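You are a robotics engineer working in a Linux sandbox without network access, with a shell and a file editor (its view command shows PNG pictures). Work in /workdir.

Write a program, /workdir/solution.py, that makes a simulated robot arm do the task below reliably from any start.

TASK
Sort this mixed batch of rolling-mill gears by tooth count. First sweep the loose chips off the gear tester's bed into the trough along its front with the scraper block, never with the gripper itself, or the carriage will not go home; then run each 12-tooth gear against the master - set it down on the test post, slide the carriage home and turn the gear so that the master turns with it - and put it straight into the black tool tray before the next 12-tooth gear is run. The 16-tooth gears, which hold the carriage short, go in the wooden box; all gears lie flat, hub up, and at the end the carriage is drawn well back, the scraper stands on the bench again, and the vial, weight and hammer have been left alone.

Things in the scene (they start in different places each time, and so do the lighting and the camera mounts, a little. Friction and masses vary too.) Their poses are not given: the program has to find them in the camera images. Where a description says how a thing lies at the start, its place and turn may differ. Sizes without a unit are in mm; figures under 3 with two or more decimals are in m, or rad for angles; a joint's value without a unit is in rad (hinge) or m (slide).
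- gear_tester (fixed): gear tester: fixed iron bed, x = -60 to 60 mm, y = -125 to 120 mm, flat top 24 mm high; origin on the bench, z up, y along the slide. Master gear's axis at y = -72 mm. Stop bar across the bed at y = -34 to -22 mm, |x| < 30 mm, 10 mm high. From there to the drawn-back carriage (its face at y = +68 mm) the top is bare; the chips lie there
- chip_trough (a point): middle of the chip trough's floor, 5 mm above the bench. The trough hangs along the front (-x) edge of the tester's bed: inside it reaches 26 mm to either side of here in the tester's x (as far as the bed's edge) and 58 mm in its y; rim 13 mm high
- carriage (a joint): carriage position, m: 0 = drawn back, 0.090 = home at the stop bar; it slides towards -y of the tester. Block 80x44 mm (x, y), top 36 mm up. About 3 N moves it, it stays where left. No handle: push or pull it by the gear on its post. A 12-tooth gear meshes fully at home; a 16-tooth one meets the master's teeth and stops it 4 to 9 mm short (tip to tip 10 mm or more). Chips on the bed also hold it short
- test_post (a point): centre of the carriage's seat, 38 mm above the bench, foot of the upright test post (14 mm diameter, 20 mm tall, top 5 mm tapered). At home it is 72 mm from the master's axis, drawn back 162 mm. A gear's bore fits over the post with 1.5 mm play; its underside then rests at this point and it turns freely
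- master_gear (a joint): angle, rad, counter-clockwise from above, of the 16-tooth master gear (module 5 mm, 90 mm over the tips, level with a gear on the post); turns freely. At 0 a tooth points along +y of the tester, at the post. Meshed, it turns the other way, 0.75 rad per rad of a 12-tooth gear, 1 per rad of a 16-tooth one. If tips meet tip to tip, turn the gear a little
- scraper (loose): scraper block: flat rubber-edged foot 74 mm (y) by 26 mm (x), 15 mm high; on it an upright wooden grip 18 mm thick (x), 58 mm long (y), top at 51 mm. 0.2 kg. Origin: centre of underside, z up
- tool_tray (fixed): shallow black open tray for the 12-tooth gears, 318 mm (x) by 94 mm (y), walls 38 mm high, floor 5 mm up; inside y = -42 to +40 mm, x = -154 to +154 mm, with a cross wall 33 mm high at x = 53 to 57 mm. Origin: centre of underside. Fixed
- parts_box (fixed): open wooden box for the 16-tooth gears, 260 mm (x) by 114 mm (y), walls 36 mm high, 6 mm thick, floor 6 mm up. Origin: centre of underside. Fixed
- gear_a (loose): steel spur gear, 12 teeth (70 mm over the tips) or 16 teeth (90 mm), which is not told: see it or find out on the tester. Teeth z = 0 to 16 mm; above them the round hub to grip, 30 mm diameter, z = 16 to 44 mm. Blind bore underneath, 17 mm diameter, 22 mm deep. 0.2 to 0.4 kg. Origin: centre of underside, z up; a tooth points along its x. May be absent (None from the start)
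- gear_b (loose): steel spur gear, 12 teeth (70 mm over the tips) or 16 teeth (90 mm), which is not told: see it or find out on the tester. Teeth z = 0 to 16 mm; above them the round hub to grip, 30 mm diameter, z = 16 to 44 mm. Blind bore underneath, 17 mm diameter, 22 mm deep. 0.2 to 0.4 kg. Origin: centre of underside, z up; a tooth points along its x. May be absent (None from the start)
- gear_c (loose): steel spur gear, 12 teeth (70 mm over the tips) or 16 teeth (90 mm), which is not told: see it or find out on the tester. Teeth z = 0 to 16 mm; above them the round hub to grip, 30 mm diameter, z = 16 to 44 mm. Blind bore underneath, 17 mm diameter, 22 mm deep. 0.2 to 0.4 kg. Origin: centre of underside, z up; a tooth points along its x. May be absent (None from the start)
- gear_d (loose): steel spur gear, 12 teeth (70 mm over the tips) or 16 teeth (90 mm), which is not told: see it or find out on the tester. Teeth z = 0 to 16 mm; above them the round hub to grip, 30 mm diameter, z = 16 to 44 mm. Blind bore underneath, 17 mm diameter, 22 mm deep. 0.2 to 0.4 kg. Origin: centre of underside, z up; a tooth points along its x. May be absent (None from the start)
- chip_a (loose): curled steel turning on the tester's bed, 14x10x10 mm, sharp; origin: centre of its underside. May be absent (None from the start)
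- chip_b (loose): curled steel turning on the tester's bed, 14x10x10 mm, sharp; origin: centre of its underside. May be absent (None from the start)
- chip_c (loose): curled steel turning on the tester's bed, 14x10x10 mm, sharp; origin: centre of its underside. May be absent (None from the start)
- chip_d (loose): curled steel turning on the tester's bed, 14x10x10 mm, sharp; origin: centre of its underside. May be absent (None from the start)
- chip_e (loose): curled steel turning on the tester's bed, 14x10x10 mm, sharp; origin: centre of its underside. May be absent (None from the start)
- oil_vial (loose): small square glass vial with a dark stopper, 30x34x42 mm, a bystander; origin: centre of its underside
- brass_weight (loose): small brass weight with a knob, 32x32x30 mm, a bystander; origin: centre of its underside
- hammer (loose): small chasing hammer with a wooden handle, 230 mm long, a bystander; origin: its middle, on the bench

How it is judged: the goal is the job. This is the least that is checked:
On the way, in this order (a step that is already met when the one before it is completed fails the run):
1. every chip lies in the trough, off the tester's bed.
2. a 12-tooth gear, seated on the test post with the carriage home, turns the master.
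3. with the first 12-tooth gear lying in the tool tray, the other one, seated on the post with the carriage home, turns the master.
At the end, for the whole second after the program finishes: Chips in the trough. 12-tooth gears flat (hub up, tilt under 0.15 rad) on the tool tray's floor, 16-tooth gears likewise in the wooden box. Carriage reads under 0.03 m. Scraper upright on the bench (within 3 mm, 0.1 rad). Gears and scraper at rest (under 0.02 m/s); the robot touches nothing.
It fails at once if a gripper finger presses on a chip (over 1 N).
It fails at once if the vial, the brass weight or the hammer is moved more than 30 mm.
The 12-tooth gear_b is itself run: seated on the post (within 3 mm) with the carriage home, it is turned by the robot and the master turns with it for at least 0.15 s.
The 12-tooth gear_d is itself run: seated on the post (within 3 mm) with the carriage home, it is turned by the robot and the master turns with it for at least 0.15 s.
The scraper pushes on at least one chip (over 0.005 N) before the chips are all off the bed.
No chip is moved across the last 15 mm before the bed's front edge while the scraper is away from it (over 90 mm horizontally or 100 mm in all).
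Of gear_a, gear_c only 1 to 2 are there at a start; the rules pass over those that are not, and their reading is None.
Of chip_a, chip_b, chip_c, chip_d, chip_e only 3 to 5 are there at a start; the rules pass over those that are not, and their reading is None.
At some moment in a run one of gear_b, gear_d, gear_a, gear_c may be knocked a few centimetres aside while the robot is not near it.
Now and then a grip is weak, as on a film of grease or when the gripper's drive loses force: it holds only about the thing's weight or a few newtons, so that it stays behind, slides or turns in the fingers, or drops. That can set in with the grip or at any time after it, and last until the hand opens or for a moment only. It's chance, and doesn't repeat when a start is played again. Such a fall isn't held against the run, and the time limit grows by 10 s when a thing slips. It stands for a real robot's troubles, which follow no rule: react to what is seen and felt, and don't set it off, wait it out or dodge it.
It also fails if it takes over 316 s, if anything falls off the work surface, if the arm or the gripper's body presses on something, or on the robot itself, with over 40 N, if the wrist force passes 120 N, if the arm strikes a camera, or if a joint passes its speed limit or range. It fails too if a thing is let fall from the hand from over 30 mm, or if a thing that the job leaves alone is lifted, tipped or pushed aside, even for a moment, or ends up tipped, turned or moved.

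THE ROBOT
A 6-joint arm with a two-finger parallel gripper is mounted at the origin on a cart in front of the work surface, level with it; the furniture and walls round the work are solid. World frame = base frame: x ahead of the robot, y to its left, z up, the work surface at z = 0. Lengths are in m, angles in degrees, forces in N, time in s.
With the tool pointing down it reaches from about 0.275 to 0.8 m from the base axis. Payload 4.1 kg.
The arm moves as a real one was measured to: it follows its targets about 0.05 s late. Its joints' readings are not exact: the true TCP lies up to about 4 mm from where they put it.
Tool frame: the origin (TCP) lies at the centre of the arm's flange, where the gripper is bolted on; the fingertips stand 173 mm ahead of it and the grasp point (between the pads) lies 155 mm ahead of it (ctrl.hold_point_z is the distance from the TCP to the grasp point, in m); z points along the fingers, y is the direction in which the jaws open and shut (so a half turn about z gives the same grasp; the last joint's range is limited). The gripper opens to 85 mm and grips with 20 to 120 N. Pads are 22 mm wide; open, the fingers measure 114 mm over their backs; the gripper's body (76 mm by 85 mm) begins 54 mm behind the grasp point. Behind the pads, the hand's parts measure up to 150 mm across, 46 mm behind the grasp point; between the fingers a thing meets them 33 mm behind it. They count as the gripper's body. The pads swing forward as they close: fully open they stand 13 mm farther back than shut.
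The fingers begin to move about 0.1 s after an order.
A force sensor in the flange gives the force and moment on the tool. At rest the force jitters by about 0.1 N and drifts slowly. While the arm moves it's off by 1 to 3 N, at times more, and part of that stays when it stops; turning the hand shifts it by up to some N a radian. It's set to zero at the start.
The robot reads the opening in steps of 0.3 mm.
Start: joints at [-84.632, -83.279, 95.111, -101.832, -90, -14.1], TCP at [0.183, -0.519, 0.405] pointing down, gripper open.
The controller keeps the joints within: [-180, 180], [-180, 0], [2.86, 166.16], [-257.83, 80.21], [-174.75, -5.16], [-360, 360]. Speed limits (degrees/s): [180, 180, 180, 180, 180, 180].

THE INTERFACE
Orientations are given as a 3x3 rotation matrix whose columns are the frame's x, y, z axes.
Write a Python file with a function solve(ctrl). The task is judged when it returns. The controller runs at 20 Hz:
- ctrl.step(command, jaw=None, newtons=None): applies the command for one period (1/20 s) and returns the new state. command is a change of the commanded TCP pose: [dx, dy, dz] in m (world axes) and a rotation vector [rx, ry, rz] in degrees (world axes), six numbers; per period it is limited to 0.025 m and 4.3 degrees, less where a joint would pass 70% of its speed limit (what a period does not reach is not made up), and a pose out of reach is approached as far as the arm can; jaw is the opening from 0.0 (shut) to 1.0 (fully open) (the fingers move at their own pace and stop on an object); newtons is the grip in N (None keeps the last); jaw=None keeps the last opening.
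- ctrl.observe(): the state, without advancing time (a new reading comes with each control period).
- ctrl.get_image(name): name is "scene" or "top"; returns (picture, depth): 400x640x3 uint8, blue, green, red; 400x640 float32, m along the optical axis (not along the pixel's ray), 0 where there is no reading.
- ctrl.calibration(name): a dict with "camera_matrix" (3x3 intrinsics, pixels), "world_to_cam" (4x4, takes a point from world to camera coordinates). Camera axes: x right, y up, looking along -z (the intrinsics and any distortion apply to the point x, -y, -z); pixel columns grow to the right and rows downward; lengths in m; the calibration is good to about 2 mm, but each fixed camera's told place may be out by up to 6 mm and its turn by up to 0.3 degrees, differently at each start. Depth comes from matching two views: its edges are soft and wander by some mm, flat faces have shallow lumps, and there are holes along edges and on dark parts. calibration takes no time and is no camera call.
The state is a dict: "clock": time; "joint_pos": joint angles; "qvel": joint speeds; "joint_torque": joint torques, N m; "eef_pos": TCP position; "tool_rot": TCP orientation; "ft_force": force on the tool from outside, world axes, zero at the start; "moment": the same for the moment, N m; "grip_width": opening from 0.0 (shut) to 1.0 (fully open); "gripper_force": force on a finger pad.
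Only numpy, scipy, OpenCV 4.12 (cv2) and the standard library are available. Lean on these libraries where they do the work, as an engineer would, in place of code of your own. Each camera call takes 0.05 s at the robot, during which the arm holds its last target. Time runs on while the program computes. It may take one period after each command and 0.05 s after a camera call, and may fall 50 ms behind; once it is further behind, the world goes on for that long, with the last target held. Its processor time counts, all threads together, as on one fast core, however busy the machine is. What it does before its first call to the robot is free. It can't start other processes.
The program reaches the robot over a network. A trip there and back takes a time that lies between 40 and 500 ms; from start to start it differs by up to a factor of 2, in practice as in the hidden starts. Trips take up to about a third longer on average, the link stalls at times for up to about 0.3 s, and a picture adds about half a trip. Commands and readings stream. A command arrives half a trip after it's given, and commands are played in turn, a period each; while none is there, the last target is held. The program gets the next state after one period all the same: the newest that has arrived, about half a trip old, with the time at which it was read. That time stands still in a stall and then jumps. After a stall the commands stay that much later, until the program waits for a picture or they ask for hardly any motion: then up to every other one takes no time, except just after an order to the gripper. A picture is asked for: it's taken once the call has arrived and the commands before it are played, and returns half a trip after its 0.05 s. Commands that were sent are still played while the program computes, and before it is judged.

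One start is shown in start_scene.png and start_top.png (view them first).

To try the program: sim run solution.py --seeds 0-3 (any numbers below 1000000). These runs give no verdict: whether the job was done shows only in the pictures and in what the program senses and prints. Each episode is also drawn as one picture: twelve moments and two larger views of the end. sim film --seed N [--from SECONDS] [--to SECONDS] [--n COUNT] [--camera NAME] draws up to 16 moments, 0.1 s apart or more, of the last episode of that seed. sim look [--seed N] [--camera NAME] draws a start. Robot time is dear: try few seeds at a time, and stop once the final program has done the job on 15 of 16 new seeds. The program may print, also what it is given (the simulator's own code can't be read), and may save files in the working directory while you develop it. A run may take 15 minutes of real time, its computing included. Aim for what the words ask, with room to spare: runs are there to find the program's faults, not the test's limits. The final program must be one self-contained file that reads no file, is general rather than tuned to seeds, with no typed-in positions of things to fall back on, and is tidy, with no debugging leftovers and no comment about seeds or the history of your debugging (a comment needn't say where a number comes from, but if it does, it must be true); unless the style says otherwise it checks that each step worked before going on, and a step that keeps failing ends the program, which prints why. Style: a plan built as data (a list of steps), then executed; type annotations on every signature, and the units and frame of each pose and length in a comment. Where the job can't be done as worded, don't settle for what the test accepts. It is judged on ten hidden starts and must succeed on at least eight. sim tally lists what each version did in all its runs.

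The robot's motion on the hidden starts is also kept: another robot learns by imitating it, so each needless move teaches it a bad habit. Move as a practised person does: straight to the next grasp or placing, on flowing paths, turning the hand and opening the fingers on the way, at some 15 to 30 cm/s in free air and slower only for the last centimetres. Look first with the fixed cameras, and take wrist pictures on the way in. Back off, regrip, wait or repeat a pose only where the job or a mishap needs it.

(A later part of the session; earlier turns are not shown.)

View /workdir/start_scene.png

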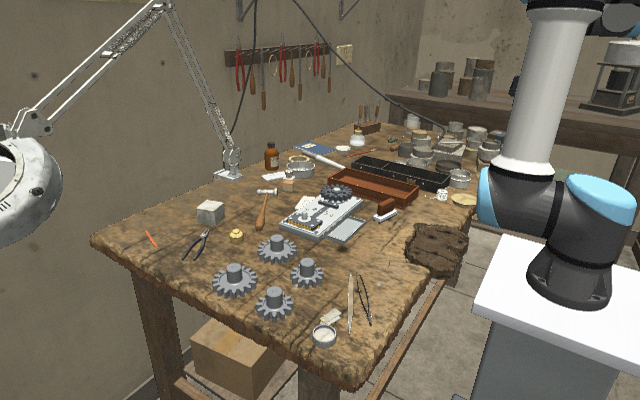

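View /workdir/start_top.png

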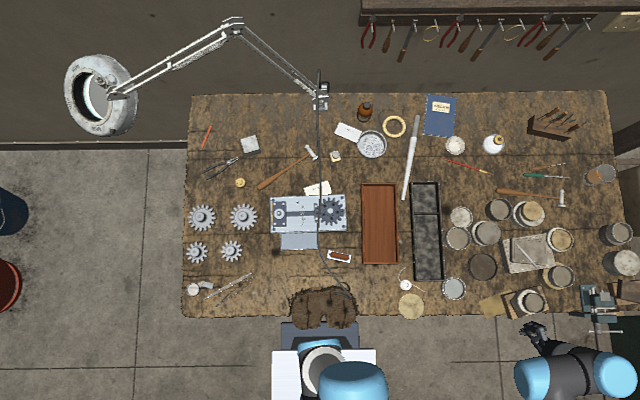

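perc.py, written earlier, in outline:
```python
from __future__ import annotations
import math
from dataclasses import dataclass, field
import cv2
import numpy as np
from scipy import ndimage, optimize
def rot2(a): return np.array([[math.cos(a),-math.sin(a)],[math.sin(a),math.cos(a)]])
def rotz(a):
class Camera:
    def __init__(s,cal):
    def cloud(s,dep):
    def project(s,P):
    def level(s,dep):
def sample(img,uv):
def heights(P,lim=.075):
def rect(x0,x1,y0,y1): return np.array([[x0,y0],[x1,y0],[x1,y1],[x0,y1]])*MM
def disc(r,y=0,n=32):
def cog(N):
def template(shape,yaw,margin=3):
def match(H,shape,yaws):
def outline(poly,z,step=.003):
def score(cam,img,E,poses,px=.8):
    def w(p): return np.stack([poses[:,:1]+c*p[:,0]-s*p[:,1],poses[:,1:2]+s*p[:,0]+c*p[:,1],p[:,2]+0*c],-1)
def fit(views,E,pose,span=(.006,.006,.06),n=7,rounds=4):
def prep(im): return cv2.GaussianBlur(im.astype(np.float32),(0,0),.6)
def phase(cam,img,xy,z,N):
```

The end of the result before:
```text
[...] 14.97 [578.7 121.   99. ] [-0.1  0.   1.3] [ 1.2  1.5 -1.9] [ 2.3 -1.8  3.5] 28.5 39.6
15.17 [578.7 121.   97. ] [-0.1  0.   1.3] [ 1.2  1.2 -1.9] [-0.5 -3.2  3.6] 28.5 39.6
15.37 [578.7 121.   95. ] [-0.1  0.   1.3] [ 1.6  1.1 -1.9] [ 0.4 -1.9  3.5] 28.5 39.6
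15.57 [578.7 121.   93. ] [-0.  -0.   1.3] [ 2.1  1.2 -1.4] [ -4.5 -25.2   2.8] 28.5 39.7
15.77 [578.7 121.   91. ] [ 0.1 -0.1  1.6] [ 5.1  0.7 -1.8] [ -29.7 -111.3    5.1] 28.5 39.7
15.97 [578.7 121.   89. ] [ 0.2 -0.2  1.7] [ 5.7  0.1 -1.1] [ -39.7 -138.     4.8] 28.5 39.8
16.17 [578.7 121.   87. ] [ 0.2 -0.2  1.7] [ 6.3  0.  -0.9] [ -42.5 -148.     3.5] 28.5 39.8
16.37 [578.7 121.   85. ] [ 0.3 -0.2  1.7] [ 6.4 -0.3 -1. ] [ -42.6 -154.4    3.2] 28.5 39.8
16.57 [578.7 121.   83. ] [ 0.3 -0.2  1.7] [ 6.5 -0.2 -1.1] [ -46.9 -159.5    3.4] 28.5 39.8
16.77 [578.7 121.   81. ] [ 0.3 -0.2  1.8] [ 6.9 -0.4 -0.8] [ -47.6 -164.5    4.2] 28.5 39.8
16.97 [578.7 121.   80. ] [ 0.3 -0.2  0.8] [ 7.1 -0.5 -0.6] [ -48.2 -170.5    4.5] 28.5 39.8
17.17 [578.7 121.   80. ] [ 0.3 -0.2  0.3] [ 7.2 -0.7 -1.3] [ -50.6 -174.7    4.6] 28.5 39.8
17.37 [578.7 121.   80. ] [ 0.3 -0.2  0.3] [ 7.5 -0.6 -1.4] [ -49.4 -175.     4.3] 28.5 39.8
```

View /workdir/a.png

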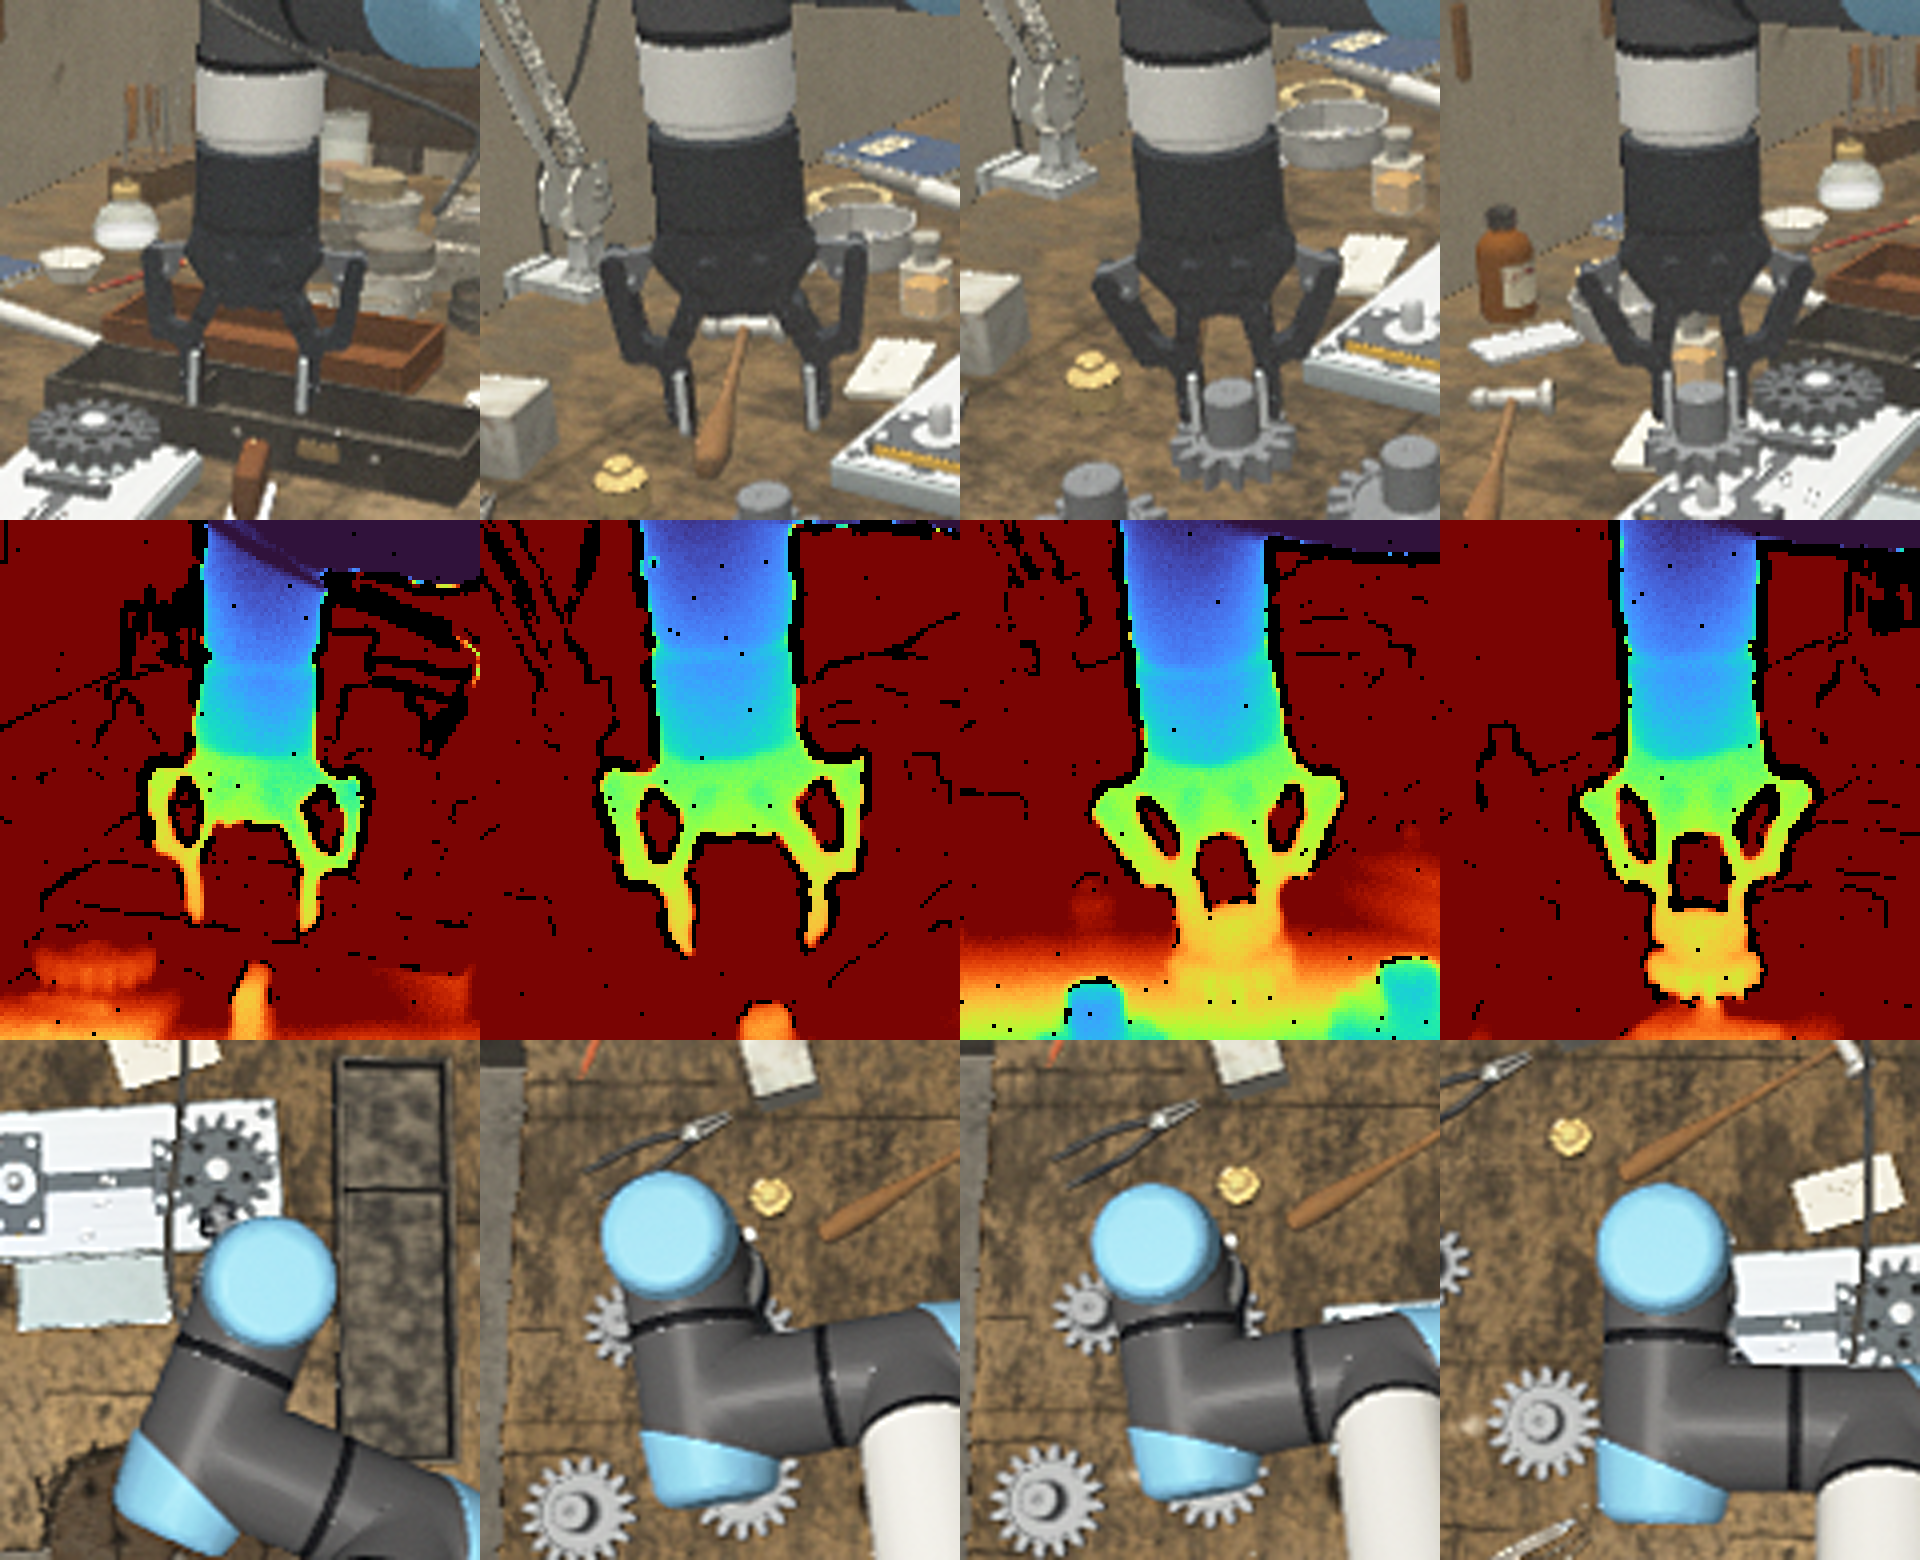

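```bash
cd /workdir; cat > v6.py <<'E'
from perc import *
import pickle,glob
np.set_printoptions(precision=1,suppress=True,linewidth=200)
def world(E,p): 
    R=rotz(p[2]); return np.c_[E[:,:3]@R.T+[p[0],p[1],0],E[:,3:]@R.T]
for f in sorted(glob.glob('data/e*.pkl')):
  d=pickle.load(open(f,'rb'));C={n:Camera(d['cal'][n]) for n in d['cal']}
  for n in C: C[n].level(d['shots']['start'][n][1])
  Is=prep(d['shots']['start']['scene'][0])
  E=np.vstack([world(E_G[12],g) for g in d['G']]+[world(E_S,d['S'])]); c=np.array([.52,.2,0]); E[:,:3]-=c
  p,s=fit([(C['scene'],Is)],E,c,(.02,.02,.006),n=15,rounds=5); print(f,'reg',(p-c)*[1e3,1e3,57.3],s)
  R=rotz(-p[2]);C['scene'].R=R@C['scene'].R;C['scene'].t=R@(C['scene'].t-[p[0],p[1],0])+c
  for k in('scr_hover','gear_hover','gear_grip','post_hover','post_down'):
    s=d['shots'][k];tcp=s['st']['eef_pos'];im,dep=s['top'];cam=C['top']
    P=cam.cloud(dep)-tcp; m=(np.hypot(P[...,0],P[...,1])<.02)&(P[...,2]>.1); h=np.median(P[m][:,2])
    b=im.astype(np.float32);b=cv2.GaussianBlur(b[...,0]-b[...,2],(0,0),.6)[...,None]
    o=[]
    for r in(37,38,39,40):
      q,sc=fit([(cam,b)],outline(disc(r,n=64),(tcp[2]+.135)*1e3),np.r_[tcp[:2],0],(.015,.015,0),n=11,rounds=5);o.append((sc,r,(q[:2]-tcp[:2])*1e3))
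    im,dep=s['scene'];cam=C['scene'];P=cam.cloud(dep)-tcp
    out=[]
    for z0,z1 in((.012,.04),(-.04,-.008)):
      p=P[(P[...,2]>z0)&(P[...,2]<z1)&(np.hypot(P[...,0],P[...,1])<.055)][:,:2].astype(float)
      v=(cam.t-tcp)[:2];v/=np.linalg.norm(v)
      x=optimize.least_squares(lambda x:np.linalg.norm(p-x[:2],axis=1)-x[2],[0,0,.038],loss='cauchy',f_scale=.002).x
      y=optimize.least_squares(lambda x:np.linalg.norm(p-x[:2],axis=1)-.0375,[0,0],loss='cauchy',f_scale=.002).x
      out+=[x*1e3,y*1e3]
    g=''
    if k!='scr_hover' and k!='gear_hover':
      Eg=E_G[12].copy();Eg[:,2]+=s['q'][2]-.04
      q,sc=fit([(cam,prep(im))],Eg,np.r_[tcp[:2],d['G'][0][2]],(.012,.012,.05),n=11,rounds=5); g=(q[:2]-tcp[:2])*1e3,round(sc)
    print(f'{k:11s} h {h*1e3:.1f}',max(o,key=lambda x:x[0])[1:],'cyl',*out,'gear',g)
E
python3 v6.py
cat > v7.py <<'E'
from perc import *
import pickle
acc={z:[] for z in(24,36,54)}
for s in range(16):
    d=pickle.load(open(f'data/s{s}.pkl','rb'));cam=Camera(d['top_cal']);cam.level(d['top'][0][1]);I=prep(d['top'][0][0]);H=heights(cam.cloud(d['top'][0][1]))
    _,T,_=match(H,TESTER,np.radians(np.arange(-10,11,5)));T,_=fit([(cam,I)],E_T,T)
    x,y=np.meshgrid(np.arange(130,-130,-.5),np.arange(140,-140,-.5),indexing='ij')
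    for z in acc:
      P=np.stack([x,y,z+0*x],-1)*MM@rotz(T[2]).T+[T[0],T[1],0];acc[z].append(sample(d['top'][0][0].astype(np.float32),cam.project(P)))
o=[]
for z in acc:
    a=np.median(acc[z],0).astype(np.uint8)
    for k in range(0,560,40): a[::4,k]=(0,0,255)
    for k in range(20,520,40): a[k,::4]=(0,0,255)
    o.append(a)
cv2.imwrite('a.png',np.vstack([np.hstack(o),np.hstack([np.min(acc[24],0),np.max(acc[24],0),np.std(acc[24],0)*8]).clip(0,255).astype(np.uint8)]))
E
python3 v7.py
```

View /workdir/a.png

```text
data/e44430.pkl reg [ 2.5 -3.2 -0. ] 59.854527
scr_hover   h 153.9 (38, array([-2.5,  3.5])) cyl [-2.1  6.5 34.9] [-1.2  3.6] [-2.9  8.9 31.9] [-0.6  2.8] gear 
gear_hover  h 153.6 (39, array([-2.3,  2.1])) cyl [-1.7  3.2 36.5] [-1.   2.3] [-1.3  2.3 37.1] [-1.1  2. ] gear 
gear_grip   h 153.4 (39, array([-2.5,  1.8])) cyl [-0.5  2.2 37.8] [-0.7  2.5] [-2.5  3.4 35.9] [-1.3  1.9] gear (array([-0.4, -1.1]), 66)
post_hover  h 153.8 (38, array([-2.3,  2.8])) cyl [-3.   4.  36.8] [-2.6  3.3] [-1.   4.6 36.5] [-0.3  3.7] gear (array([-3.7,  1.9]), 54)
post_down   h 154.2 (38, array([-2.7,  2.8])) cyl [-3.1  5.2 35.4] [-1.8  3.1] [-2.6  4.9 35.7] [-1.4  3.2] gear (array([-2.4,  0.4]), 59)
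data/e48900.pkl reg [-9.5 -3.8 -0.3] 59.412815
scr_hover   h 152.5 (38, array([3. , 2.1])) cyl [ 2.6  2.8 33.5] [ 4.2 -1.6] [ 4.8 -1.6 37.8] [ 4.7 -1.3] gear 
gear_hover  h 152.6 (39, array([ 4.6, -1. ])) cyl [ 3.5  0.  36.1] [ 4.6 -1.2] [ 4.   1.7 35. ] [ 5.8 -0.7] gear 
gear_grip   h 153.0 (39, array([ 3.9, -1. ])) cyl [ 4.3  2.7 34.6] [6.6 0.2] [ 3.7  0.  35.9] [ 4.8 -1.5] gear (array([2.8, 2. ]), 49)
post_hover  h 152.5 (38, array([3.9, 0.2])) cyl [ 5.3 -0.3 37. ] [ 5.6 -0.8] [ 4.6  1.2 35.8] [ 5.7 -0.4] gear (array([1.4, 2.6]), 46)
post_down   h 152.6 (38, array([3.7, 0.5])) cyl [ 4.7  1.7 35.3] [ 6.4 -0.1] [ 3.4  0.1 36.2] [ 4.2 -1.2] gear (array([1.1, 2.4]), 46)
```

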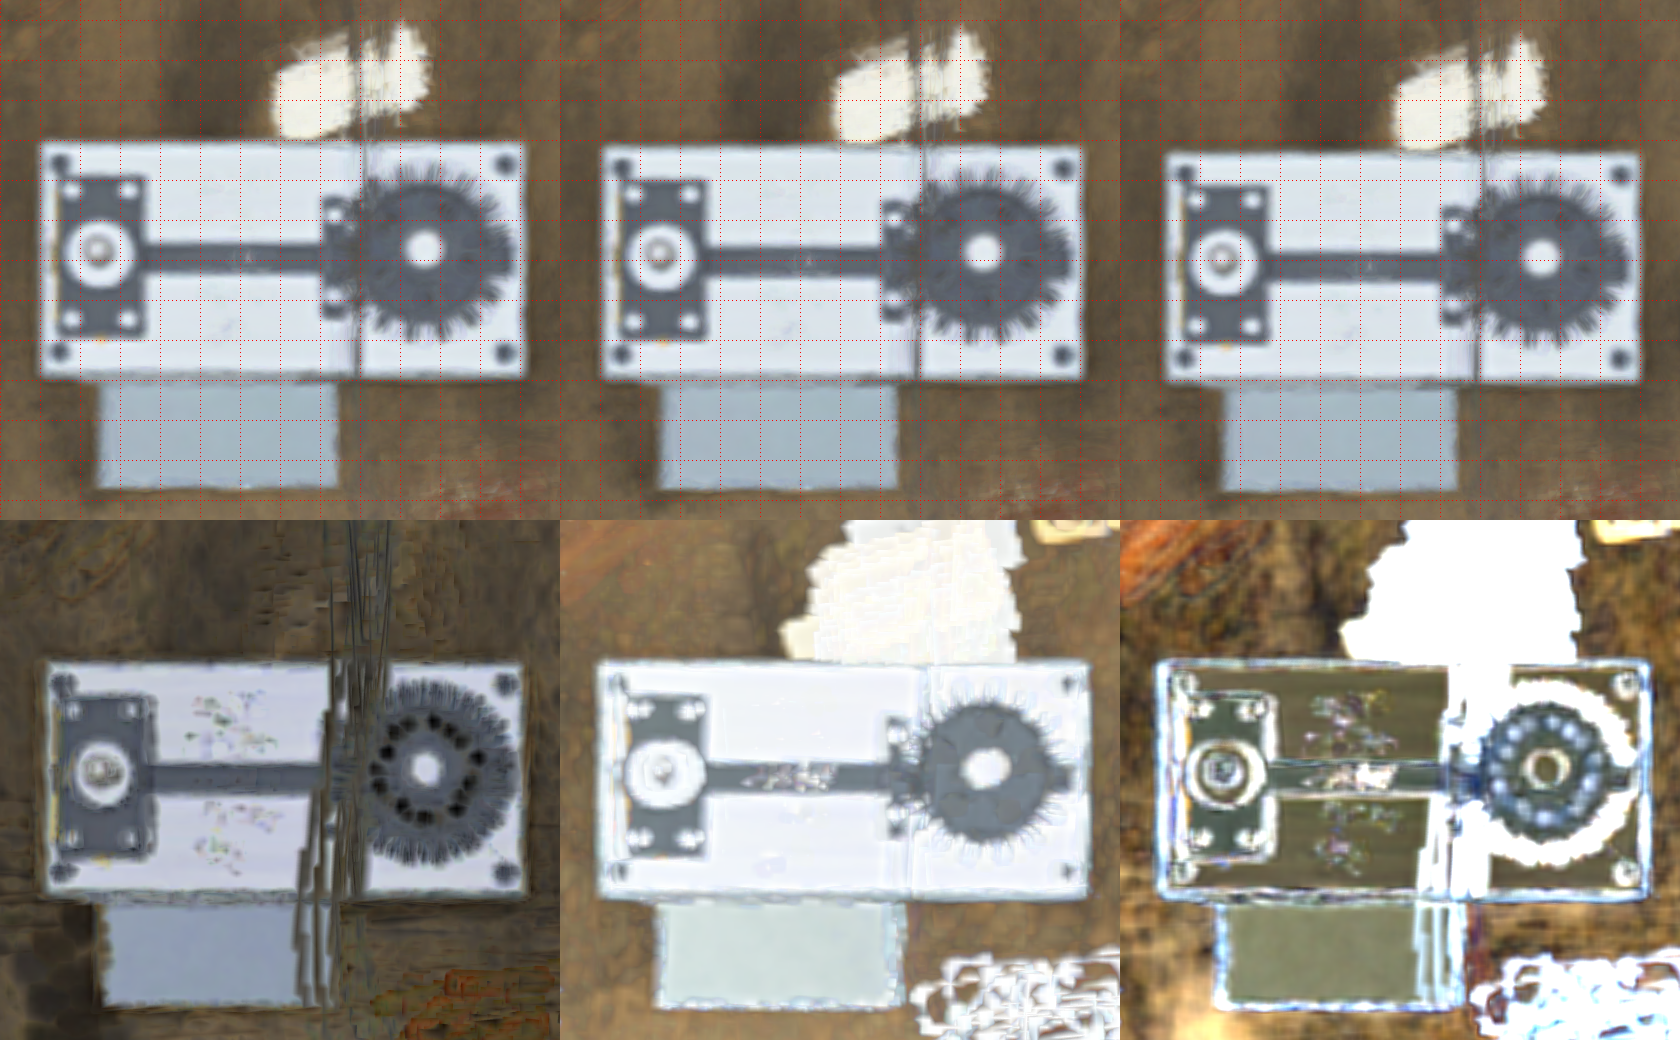

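```bash
cd /workdir; cat > solution.py <<'E'
"""Sweep a gear tester, run the 12-tooth gears against its master and sort the batch.

Units are m, rad, N and s; a number times MM, and the arguments of the outline helpers, are mm.
Frames, all with z up:
  bench   the world frame as the top camera sees it once levelled on the bench top;
  arm     the world frame as the joint readings give it, a few mm off the bench frame;
  tester, tray, box, gear, scraper   each thing's own frame, with its origin on its underside.
A pose is (x, y, z, yaw). A hand pose is (x, y, z of the grasp point, heading of the line along
which the jaws shut, and the x and y of a rotation vector that leans the hand from upright).
"""
from __future__ import annotations

import math
from dataclasses import dataclass, field
from typing import Any, Callable, Sequence

import cv2
import numpy as np
from scipy import fft, ndimage, optimize
from scipy.spatial.transform import Rotation

cv2.setNumThreads(1)

Array = np.ndarray
State = dict[str, Any]
Shape = list[tuple[Array, float]]  # outlines with the heights of their flat tops, m, own frame

MM = 1e-3
UP = np.array([0.0, 0.0, 1.0])

# The tester: m, tester frame.
BED_Z = 24 * MM
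SEAT_Z = 38 * MM
POST_TOP_Z = 58 * MM
POST_Y = 90 * MM  # with the carriage drawn back
STROKE = 90 * MM
MASTER_Y = -72 * MM
LANE_Y = 23 * MM  # midway between the stop bar and the drawn-back carriage
LANE_PLAY = 5 * MM  # how far the scraper may run off that line
SWEEP_FROM_X, SWEEP_TO_X = 70 * MM, -60 * MM  # of the scraper's middle
SWEEP_GAP = 2 * MM  # between the scraper's foot and the bed

# Gears and scraper: m, own frame.
TEETH_Z, HUB_Z, HUB_RADIUS = 16 * MM, 44 * MM, 15 * MM
SCRAPER_Z = 51 * MM
GRASP_Z = 40 * MM  # height of the grasp point on either

# The hand.
JAW_SPAN = 85 * MM
JAW_MARGIN = 20 * MM  # opening beyond a thing's width
GRIP = 40.0  # N
CAP_RADIUS, CAP_RIM_Z = 38.5 * MM, 131 * MM  # the wrist's blue cap, above the TCP
WRIST_LEVER = 0.28  # m: moment felt per N of sideways force on a held thing

# Motion.
PERIOD = 0.05  # s
FREE_SPEED, NEAR_SPEED, SWEEP_SPEED, FEEL_SPEED = 0.28, 0.05, 0.09, 0.012  # m/s
ACCELERATION = 0.9  # m/s^2
TURN_RADIUS = 0.21  # m of path that one rad of turning counts for
CRUISE_Z = 0.120  # m, of the grasp point: a held thing clears everything on its way
HOVER = 48 * MM  # above a grasp, where the last look is taken
LOOKOUT_Z = 0.18  # m, of the grasp point while the arm stands out of the camera's way
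TEST_HEADING = math.radians(50)  # tester frame: the side camera sees the gear between the fingers
TEST_TURN = math.radians(-45)  # leaves the master half a pitch on, which a picture can tell
STOW_HEADING = math.radians(20)  # tray or box frame: the fingers open along its length
TOUCH, BUMP, HOME_PUSH = 6.0, 25.0, 8.0  # N
MAX_MISHAPS = 4  # for any one thing


class Mishap(Exception):
    """A step went wrong in a way that a fresh look and another try may mend."""

    def __init__(self, why: str, thing: Thing | None = None) -> None:
        super().__init__(why)
        self.thing = thing  # None: the thing of the step in hand


class Failure(Exception):
    """The job cannot go on."""


# ---------------------------------------------------------------- geometry

def wrap(angle: float, period: float) -> float:
    """The equivalent of an angle within half a period of zero."""
    return (angle + period / 2) % period - period / 2


def spin(yaw: float) -> Array:
    c, s = math.cos(yaw), math.sin(yaw)
    return np.array([[c, -s, 0.0], [s, c, 0.0], [0.0, 0.0, 1.0]])


def to_bench(pose: Array, points: Array | Sequence[float]) -> Array:
    """Points (m) of the frame at `pose`, in the bench frame."""
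    return np.asarray(points) @ spin(pose[3]).T + pose[:3]


def to_local(pose: Array, points: Array) -> Array:
    """Bench-frame points (m) in the frame at `pose`."""
    return (points - pose[:3]) @ spin(pose[3])


def apart(a: Array, b: Array) -> float:
    """Horizontal distance, m."""
    return float(math.hypot(a[0] - b[0], a[1] - b[1]))


def rectangle(x0: float, x1: float, y0: float, y1: float) -> Array:
    return np.array([[x0, y0], [x1, y0], [x1, y1], [x0, y1]]) * MM


def circle(radius: float, y: float = 0.0) -> Array:
    angles = np.linspace(0, 2 * np.pi, 48, endpoint=False)
    return np.c_[radius * np.cos(angles), y + radius * np.sin(angles)] * MM


def cog(teeth: int) -> Array:
    """Outline of a module-5 gear with a tooth along x."""
    radius = 2.5 * teeth + np.array([-6.25, 0, 5, 5, 0, -6.25])
    across = np.array([-3.9, -3.3, -1.4, 1.4, 3.3, 3.9])
    angles = np.arange(teeth)[:, None] * 2 * np.pi / teeth + across / radius
    return np.stack([radius * np.cos(angles), radius * np.sin(angles)], -1).reshape(-1, 2) * MM


def edges(outline: Array, z: float, spacing: float = 2 * MM) -> Array:
    """Rows of (point, direction) along a level outline at height z (m)."""
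    sides = np.roll(outline, -1, axis=0) - outline
    lengths = np.linalg.norm(sides, axis=1)
    ends = np.r_[0, np.cumsum(lengths)]
    along = np.arange(spacing / 2, ends[-1], spacing)
    side = np.searchsorted(ends, along) - 1
    direction = sides[side] / lengths[side, None]
    points = outline[side] + direction * (along - ends[side])[:, None]
    return np.c_[points, np.full(len(side), z), direction, np.zeros(len(side))]


def placed(model: Array, pose: Array) -> Array:
    """An edge model moved from its own frame to `pose`."""
    return np.c_[to_bench(pose, model[:, :3]), model[:, 3:] @ spin(pose[3]).T]


def best_pose(score: Callable[[Array], Array], pose: Array, span: Sequence[float],
              steps: int = 7) -> Array:
    """The best-scoring pose within about `span` of `pose`, by ever finer grids."""
    reach = np.array(span, float)
    for count in (steps, 5, 5, 3):
        axes = [np.linspace(-r, r, count if r else 1) for r in reach]
        trials = pose + np.stack(np.meshgrid(*axes), -1).reshape(-1, 4)
        pose = trials[np.argmax(score(trials))]
        reach *= 1.5 / (count - 1)
    return pose


def spread(poses: Array, points: Array) -> Array:
    """Own-frame points in the bench frame for each of many poses."""
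    c, s = np.cos(poses[:, 3:]), np.sin(poses[:, 3:])
    x, y, z = points.T
    return np.stack([poses[:, :1] + c * x - s * y, poses[:, 1:2] + s * x + c * y,
                     poses[:, 2:3] + z], -1)


# ---------------------------------------------------------------- what things look like

@dataclass(frozen=True)
class Container:
    """An open tray or box; lengths in m, own frame."""
    name: str
    shape: Shape  # as the soft depth picture shows it
    walls: Array  # edge model along the middle of the walls' tops
    inside: Array  # x, y of the lower and the upper corner of the room used for gears
    floor_z: float
    slots: tuple[float, float]  # x of the places for gears


TRAY = Container(
    "tool tray",
    [(rectangle(-159, 159, -47, 47), 28 * MM), (rectangle(-152, 152, -40, 38), 5 * MM),
     (rectangle(52, 58, -42, 40), 24 * MM)],
    np.vstack([edges(rectangle(-156.5, 156.5, -44.5, 43.5), 0, 4 * MM),
               edges(rectangle(54, 56, -36, 36), 0, 4 * MM)]),
    np.array([[-154, -42], [53, 40]]) * MM, 5 * MM, (-2 * MM, -98 * MM))
BOX = Container(
    "wooden box",
    [(rectangle(-130, 130, -57, 57), 28 * MM), (rectangle(-123, 123, -50, 50), 6 * MM)],
    edges(rectangle(-127, 127, -54, 54), 0, 4 * MM),
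    np.array([[-124, -51], [124, 51]]) * MM, 6 * MM, (57 * MM, -57 * MM))

TESTER_SHAPE = [(rectangle(-60, 60, -125, 120), BED_Z), (rectangle(-40, 40, 68, 112), 36 * MM),
                (rectangle(-30, 30, -34, -22), 34 * MM), (circle(41, -72), SEAT_Z + TEETH_Z)]
SCRAPER_SHAPE = [(rectangle(-13, 13, -37, 37), 15 * MM), (rectangle(-9, 9, -29, 29), SCRAPER_Z)]

CARRIAGE_EDGES = np.vstack([edges(rectangle(-40, 40, 68, 112), 36 * MM, 3 * MM),
                            edges(circle(17, 90), SEAT_Z, 1.5 * MM)])
TESTER_EDGES = np.vstack([edges(rectangle(-60, 60, -125, 120), BED_Z, 8 * MM), CARRIAGE_EDGES,
                          edges(rectangle(-7.5, 7.5, -22, 68), BED_Z, 3 * MM),  # dark stripe
                          edges(circle(9, -72), 57 * MM, 1.5 * MM)])  # the master's bright cap
MASTER_EDGES = edges(cog(16), TEETH_Z)
SCRAPER_EDGES = np.vstack([edges(outline, z) for outline, z in SCRAPER_SHAPE])
GEAR_EDGES = {teeth: np.vstack([edges(cog(teeth), TEETH_Z), edges(circle(15), HUB_Z, 1.5 * MM)])
              for teeth in (12, 16)}
CAP_EDGES = edges(circle(CAP_RADIUS / MM), CAP_RIM_Z)


@dataclass(eq=False)
class Thing:
    """A gear or, with no teeth, the scraper."""
    name: str
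    teeth: int
    pose: Array  # m and rad, bench frame, as last seen or put down
    lean: Array = field(default_factory=lambda: np.zeros(2))  # rotation vector x, y from upright
    home: Array = field(init=False)  # pose where it last stood on the bare bench
    tested: bool = False
    stowed: bool = False  # put in its final place
    confirmed: bool = False  # and seen there since
    mishaps: int = 0

    def __post_init__(self) -> None:
        self.home = self.pose.copy()

    @property
    def width(self) -> float:
        """Of the part that is gripped, m."""
        return 2 * HUB_RADIUS if self.teeth else 18 * MM

    @property
    def radius(self) -> float:
        """Of the circle that holds it, m."""
        return (2.5 * self.teeth + 5) * MM if self.teeth else 40 * MM

    @property
    def container(self) -> Container:
        return TRAY if self.teeth == 12 else BOX


# ---------------------------------------------------------------- seeing

MAP_CELL = 3 * MM
MAP_CORNER = np.array([0.24, -0.60])  # m, bench frame: the map covers the bench within reach
MAP_SIZE = (200, 400)
MAP_CEILING = 0.115  # m: anything higher is the arm or hangs in the air


def sample(image: Array, pixels: Array) -> Array:
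    """An image's channels at fractional (column, row) positions."""
    grid = pixels.reshape(-1, pixels.shape[-2], 2).astype(np.float32)
    values = cv2.remap(image, grid, None, cv2.INTER_LINEAR, borderMode=cv2.BORDER_REPLICATE)
    return values.reshape(*pixels.shape[:-1], -1)


class Camera:
    """A fixed camera, whose told pose is corrected from what it sees."""

    def __init__(self, ctrl: Any, name: str) -> None:
        self.ctrl, self.name = ctrl, name
        calibration = ctrl.calibration(name)
        matrix = np.asarray(calibration["camera_matrix"])
        self.focal, self.centre = matrix.diagonal()[:2], matrix[:2, 2]
        pose = np.linalg.inv(calibration["world_to_cam"])
        self.axes = pose[:3, :3] * [1, -1, -1]  # right, down, ahead; bench frame
        self.origin = pose[:3, 3].copy()  # m, bench frame
        pixels = np.stack(np.meshgrid(np.arange(640), np.arange(400)), -1)
        self.rays = np.dstack([(pixels - self.centre) / self.focal,
                               np.ones((400, 640))]).astype(np.float32)

    def shoot(self) -> Picture:
        image, depth = self.ctrl.get_image(self.name)
        return Picture(self, cv2.GaussianBlur(image.astype(np.float32), (0, 0), 0.6), depth)

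    def project(self, points: Array) -> Array:
        """Pixel (column, row) of bench-frame points."""
        local = (points - self.origin) @ self.axes
        return local[..., :2] / local[..., 2:] * self.focal + self.centre

    def level(self, picture: Picture) -> None:
        """Correct the camera's tilt and height so that the bench top is z = 0."""
        points = picture.cloud()[::2, ::2].reshape(-1, 3).astype(float)
        points = points[(abs(points[:, 2]) < 0.02) & (points[:, 0] > MAP_CORNER[0])
                        & (np.hypot(points[:, 0], points[:, 1]) < 1.0)]
        design = np.c_[points[:, :2] - self.origin[:2], np.ones(len(points))]
        plane = np.array([0, 0, np.median(points[:, 2])])
        for width in np.array([8, 5, 4, 3, 3, 2.5, 2.5, 2.5, 2.5]) * MM:
            weighted = design.T * np.exp(-0.5 * ((points[:, 2] - design @ plane) / width) ** 2)
            plane = np.linalg.solve(weighted @ design, weighted @ points[:, 2])
        self.axes = Rotation.from_rotvec([-plane[1], plane[0], 0]).as_matrix() @ self.axes
        self.origin[2] -= plane[2]

    def align(self, picture: Picture, model: Array) -> None:
        """Shift and turn the camera so that it sees a bench-frame edge model where that is."""
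        middle = np.r_[model[:, :2].mean(axis=0), 0, 0]
        model = placed(model, -middle)
        seen = picture.fit(model[::3], middle, (22 * MM, 22 * MM, 0, 0), steps=23)
        seen = picture.fit(model[::2], seen, (2 * MM, 2 * MM, 0, 0.008), steps=5)
        self.axes = spin(-seen[3]) @ self.axes
        self.origin = to_local(seen, self.origin) + middle[:3]


@dataclass
class Picture:
    camera: Camera
    colour: Array
    depth: Array  # m along the optical axis

    def cloud(self) -> Array:
        """A bench-frame point (m) for each pixel; NaN where there is no reading."""
        depth = np.where(self.depth > 0, self.depth, np.nan).astype(np.float32)
        pose = np.c_[self.camera.axes, self.camera.origin]
        return cv2.transform(self.camera.rays * depth[..., None], pose)

    def contrast(self, model: Array, poses: Array) -> Array:
        """Mean colour step across the model's edges, for each pose."""
        middle = placed(model, poses.mean(axis=0))
        along = (self.camera.project(middle[:, :3] + middle[:, 3:] * MM)
                 - self.camera.project(middle[:, :3]))
        across = 0.8 * along[:, ::-1] * [1, -1] / np.linalg.norm(along, axis=1, keepdims=True)
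        pixels = self.camera.project(spread(poses, model[:, :3]))
        step = sample(self.colour, pixels + across) - sample(self.colour, pixels - across)
        return np.sqrt(np.einsum("ijk,ijk->ij", step, step)).mean(axis=1)

    def fit(self, model: Array, pose: Array, span: Sequence[float], steps: int = 7) -> Array:
        """The pose near `pose` at which the model's edges lie on the picture's."""
        return best_pose(lambda poses: self.contrast(model, poses), pose, span, steps)

    def fit_yaw(self, model: Array, pose: Array, teeth: int) -> Array:
        """The same for a gear's yaw alone, over a whole pitch."""
        return self.fit(model, pose, (0, 0, 0, np.pi / teeth), steps=17)

    def ripple(self, centre: Array, teeth: int) -> tuple[float, float]:
        """Strength and yaw of a pattern of so many bright teeth round a gear's origin."""
        angles = np.linspace(0, 2 * np.pi, 96, endpoint=False)
        radii = (2.5 * teeth + np.array([-3, -1, 1, 3]))[:, None, None] * MM
        ring = centre + TEETH_Z * UP + radii * np.c_[np.cos(angles), np.sin(angles), 0 * angles]
        blue = sample(self.colour, self.camera.project(ring))[..., 0].mean(axis=0)
        wave = np.mean(blue * np.exp(1j * teeth * angles))
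        return float(abs(wave) / blue.mean()), float(np.angle(wave) / teeth)


class HeightMap:
    """Heights (m, bench frame) on a grid, from a top picture; gaps take their neighbours'."""

    def __init__(self, picture: Picture) -> None:
        cloud = picture.cloud()
        overhead = cv2.dilate((cloud[..., 2] > MAP_CEILING).astype(np.uint8), np.ones((5, 5)))
        points = cloud[(cloud[..., 2] > -0.02) & (overhead == 0)]
        cells = np.round((points[:, :2] - MAP_CORNER) / MAP_CELL).astype(int)
        inside = ((cells >= 0) & (cells < MAP_SIZE)).all(axis=1)
        index = np.ravel_multi_index(cells[inside].T, MAP_SIZE)
        count = np.bincount(index, minlength=math.prod(MAP_SIZE)).reshape(MAP_SIZE)
        total = np.bincount(index, points[inside, 2], math.prod(MAP_SIZE)).reshape(MAP_SIZE)
        gap, nearest = ndimage.distance_transform_edt(count == 0, return_indices=True)
        self.points = points[inside]
        self.z = (total / np.maximum(count, 1))[tuple(nearest)].astype(np.float32)
        self.hidden = (gap > 2).astype(np.float32)

    @staticmethod
    def read(layer: Array, points: Array) -> Array:
        """A layer of the map at bench-frame points."""
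        return sample(layer, ((points[..., :2] - MAP_CORNER) / MAP_CELL)[..., ::-1])[..., 0]

    def shows(self, pose: Array, radius: float) -> bool:
        """Whether the camera saw nearly all of a disc (m) round the pose."""
        disc = np.vstack([circle(radius / MM), circle(radius / MM / 2)]) + pose[:2]
        return bool(self.read(self.hidden, disc).mean() < 0.15)

    def hubs(self) -> list[Array]:
        """Origins (m, bench frame) of whatever stands out like a gear's hub, clearest first."""
        radius = np.hypot(*np.mgrid[-10:11, -10:11]) * MAP_CELL
        core, ring = radius <= 9 * MM, (radius >= 21 * MM) & (radius <= 29 * MM)
        top = cv2.filter2D(self.z, -1, core / core.sum())
        rise = top - cv2.filter2D(self.z, -1, ring / ring.sum())
        peaks = np.argwhere((rise == cv2.dilate(rise, np.ones((15, 15)))) & (rise > 16 * MM)
                            & (self.hidden == 0))
        return [np.r_[MAP_CORNER + cell * MAP_CELL, top[tuple(cell)] - HUB_Z]
                for cell in sorted(peaks, key=lambda cell: -rise[tuple(cell)])]


class Template:
    """Finds a known shape, at any yaw, in a height map of half the resolution."""
    CELL = 2 * MAP_CELL
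    SIZE = (MAP_SIZE[0] // 2, MAP_SIZE[1] // 2)

    def __init__(self, shape: Shape, period: float, count: int) -> None:
        self.yaws = np.arange(count) * period / count
        heights, masks = zip(*(self.draw(shape, yaw) for yaw in self.yaws))
        heights, masks = np.array(heights), np.array(masks)
        self.area = masks.sum(axis=(1, 2), keepdims=True)
        self.energy = (masks * heights ** 2).sum(axis=(1, 2), keepdims=True)
        self.heights = fft.rfft2(fft.ifftshift(masks * heights, axes=(1, 2))).conj()
        self.masks = fft.rfft2(fft.ifftshift(masks, axes=(1, 2))).conj()

    @staticmethod
    def draw(shape: Shape, yaw: float) -> tuple[Array, Array]:
        """The shape's heights in the middle of a map, and the cells that count."""
        image = np.zeros(MAP_SIZE, np.float32)
        for outline, z in shape:
            cells = outline @ spin(yaw)[:2, :2].T / MAP_CELL + np.array(MAP_SIZE) / 2
            cv2.fillPoly(image, [np.round(cells[:, ::-1] * 16).astype(np.int32)], z, shift=4)
        mask = cv2.dilate((image > 0).astype(np.float32), np.ones((9, 9)))
        return cv2.pyrDown(cv2.GaussianBlur(image, (0, 0), 0.8)), mask[::2, ::2]

    def find(self, heights: Array, name: str) -> Array:
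        """Rough bench-frame pose of the shape, standing at height zero."""
        z = cv2.pyrDown(heights)
        spectrum = fft.rfft2(z * z) * self.masks - 2 * fft.rfft2(z) * self.heights
        error = (fft.irfft2(spectrum, self.SIZE) + self.energy) / self.area
        turn, *cell = np.unravel_index(np.argmin(error), error.shape)
        if error.min() > (11 * MM) ** 2:
            raise Failure(f"the {name} is not to be seen")
        return np.r_[MAP_CORNER + np.array(cell) * self.CELL, 0, self.yaws[turn]]


TESTER_TEMPLATE = Template(TESTER_SHAPE, 2 * np.pi, 72)
SCRAPER_TEMPLATE = Template(SCRAPER_SHAPE, np.pi, 18)
CONTAINER_TEMPLATES = {c.name: Template(c.shape, np.pi, 60) for c in (TRAY, BOX)}


def find_container(heights: HeightMap, container: Container) -> Array:
    """Bench-frame pose of the tray or the box, from the ridges of its walls."""
    ridges = cv2.GaussianBlur(heights.z, (0, 0), 0.8)

    def score(poses: Array) -> Array:
        return heights.read(ridges, spread(poses, container.walls[:, :3])).mean(axis=1)

    rough = CONTAINER_TEMPLATES[container.name].find(heights.z, container.name)
    poses = np.array([best_pose(score, rough + [0, 0, 0, turn], (6 * MM, 6 * MM, 0, 0.04))
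                      for turn in (0, np.pi)])
    return poses[np.argmax(score(poses))]


def read_gear(picture: Picture, origin: Array) -> tuple[int, Array] | None:
    """Tooth count and pose of a flat gear near `origin` (m, bench frame), if there is one."""
    shifts = [np.array([x, y, 0]) * MM for x in (-3, 0, 3) for y in (-3, 0, 3)]
    strength, yaw, teeth = max((*picture.ripple(origin + shift, teeth), teeth)
                               for shift in shifts for teeth in (12, 16))
    if strength < 0.09:
        return None
    return teeth, picture.fit(GEAR_EDGES[teeth], np.r_[origin, yaw], (5 * MM, 5 * MM, 0, 0.05), 5)


def fit_leaning_gear(points: Array, origin: Array, teeth: int) -> tuple[Array, Array]:
    """Origin (m, bench frame) and lean of a gear, from the depth points round a rough origin."""
    body = (2.5 * teeth - 3) * MM
    points = points[np.hypot(*(points[:, :2] - origin[:2]).T) < body].astype(float)

    def misfit(guess: Array) -> Array:
        local = (points - guess[:3]) @ Rotation.from_rotvec([*guess[3:], 0]).as_matrix()
        radius = np.hypot(local[:, 0], local[:, 1])
        hub = 0.5 - 0.5 * np.tanh((radius - HUB_RADIUS) / (4 * MM))  # depth edges are soft
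        return local[:, 2] - (TEETH_Z - HUB_Z) * (1 - hub)

    top = optimize.least_squares(misfit, np.r_[origin + HUB_Z * UP, 0, 0], loss="cauchy",
                                 f_scale=4 * MM, x_scale=[MM, MM, MM, 0.03, 0.03]).x
    return top[:3] - Rotation.from_rotvec([*top[3:], 0]).apply(HUB_Z * UP), top[3:]


def find_specks(picture: Picture, tester: Array, xs: Array, ys: Array, z: float) -> Array:
    """Tester-frame points (m) of a grid that break a surface which is plain along y."""
    grid = np.stack(np.meshgrid(xs, ys, [z], indexing="ij"), -1)[:, :, 0]
    pixels = picture.camera.project(to_bench(tester, grid))
    covered = (picture.cloud()[..., 2] > z + 25 * MM).astype(np.float32)
    covered = sample(cv2.dilate(covered, np.ones((5, 5))), pixels)[..., 0] > 0
    grey = np.ma.array(sample(picture.colour, pixels).mean(axis=-1), mask=covered)
    if covered.mean() > 0.5:
        raise Mishap("the arm hides the tester")
    odd = abs(grey - np.ma.median(grey, axis=1, keepdims=True)).filled(0)
    odd[abs(abs(xs) - 7.5 * MM) < 3 * MM] = 0  # the stripe's edges are ragged in the picture
    return grid[ndimage.uniform_filter(odd, 3) > 11]


# ---------------------------------------------------------------- moving

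def hand_rotation(hand: Array) -> Rotation:
    c, s = math.cos(hand[3]), math.sin(hand[3])
    upright = Rotation.from_matrix([[-s, c, 0], [c, s, 0], [0, 0, -1]])
    return Rotation.from_rotvec([hand[4], hand[5], 0]) * upright


def shifted(hand: Array, by: Array) -> Array:
    """A hand pose moved by a vector (m)."""
    return hand + np.r_[by, 0, 0, 0]


def at_height(hand: Array, z: float) -> Array:
    return shifted(hand, (z - hand[2]) * UP)


def bend(start: Array, corner: Array, end: Array) -> list[Array]:
    """Hand poses along a rounded corner."""
    return [(1 - t) ** 2 * start + 2 * t * (1 - t) * corner + t ** 2 * end
            for t in np.linspace(0, 1, 24)]


def arch(start: Array, goal: Array, clear_start: float, clear_goal: float) -> list[Array]:
    """Hand poses up, over and down: upright below the two heights (m), rounded above them."""
    cruise = max(CRUISE_Z, clear_start + 15 * MM, clear_goal + 15 * MM)
    first, second = at_height(start, max(cruise, start[2])), at_height(goal, max(cruise, goal[2]))
    cut = (second - first) * min(0.5, 0.09 / max(apart(start, goal), MM))
    return [start, *bend(at_height(start, max(clear_start, start[2])), first, first + cut),
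            *bend(second - cut, second, at_height(goal, max(clear_goal, goal[2]))), goal]


def schedule(path: Sequence[Array], speed: float, slow_over: float, slow: float) -> Array:
    """One hand pose a period along a path, from rest to rest, slow (m/s) over its end (m)."""
    weights = np.array([1, 1, 1, TURN_RADIUS, TURN_RADIUS, TURN_RADIUS])
    corners = np.array(path) * weights
    ends = np.r_[0, np.cumsum(np.linalg.norm(np.diff(corners, axis=0), axis=1))]
    if ends[-1] < 0.01 * MM:
        return np.array(path[-1:])
    along, stride = np.linspace(0, ends[-1], int(ends[-1] / (2 * MM)) + 8, retstep=True)
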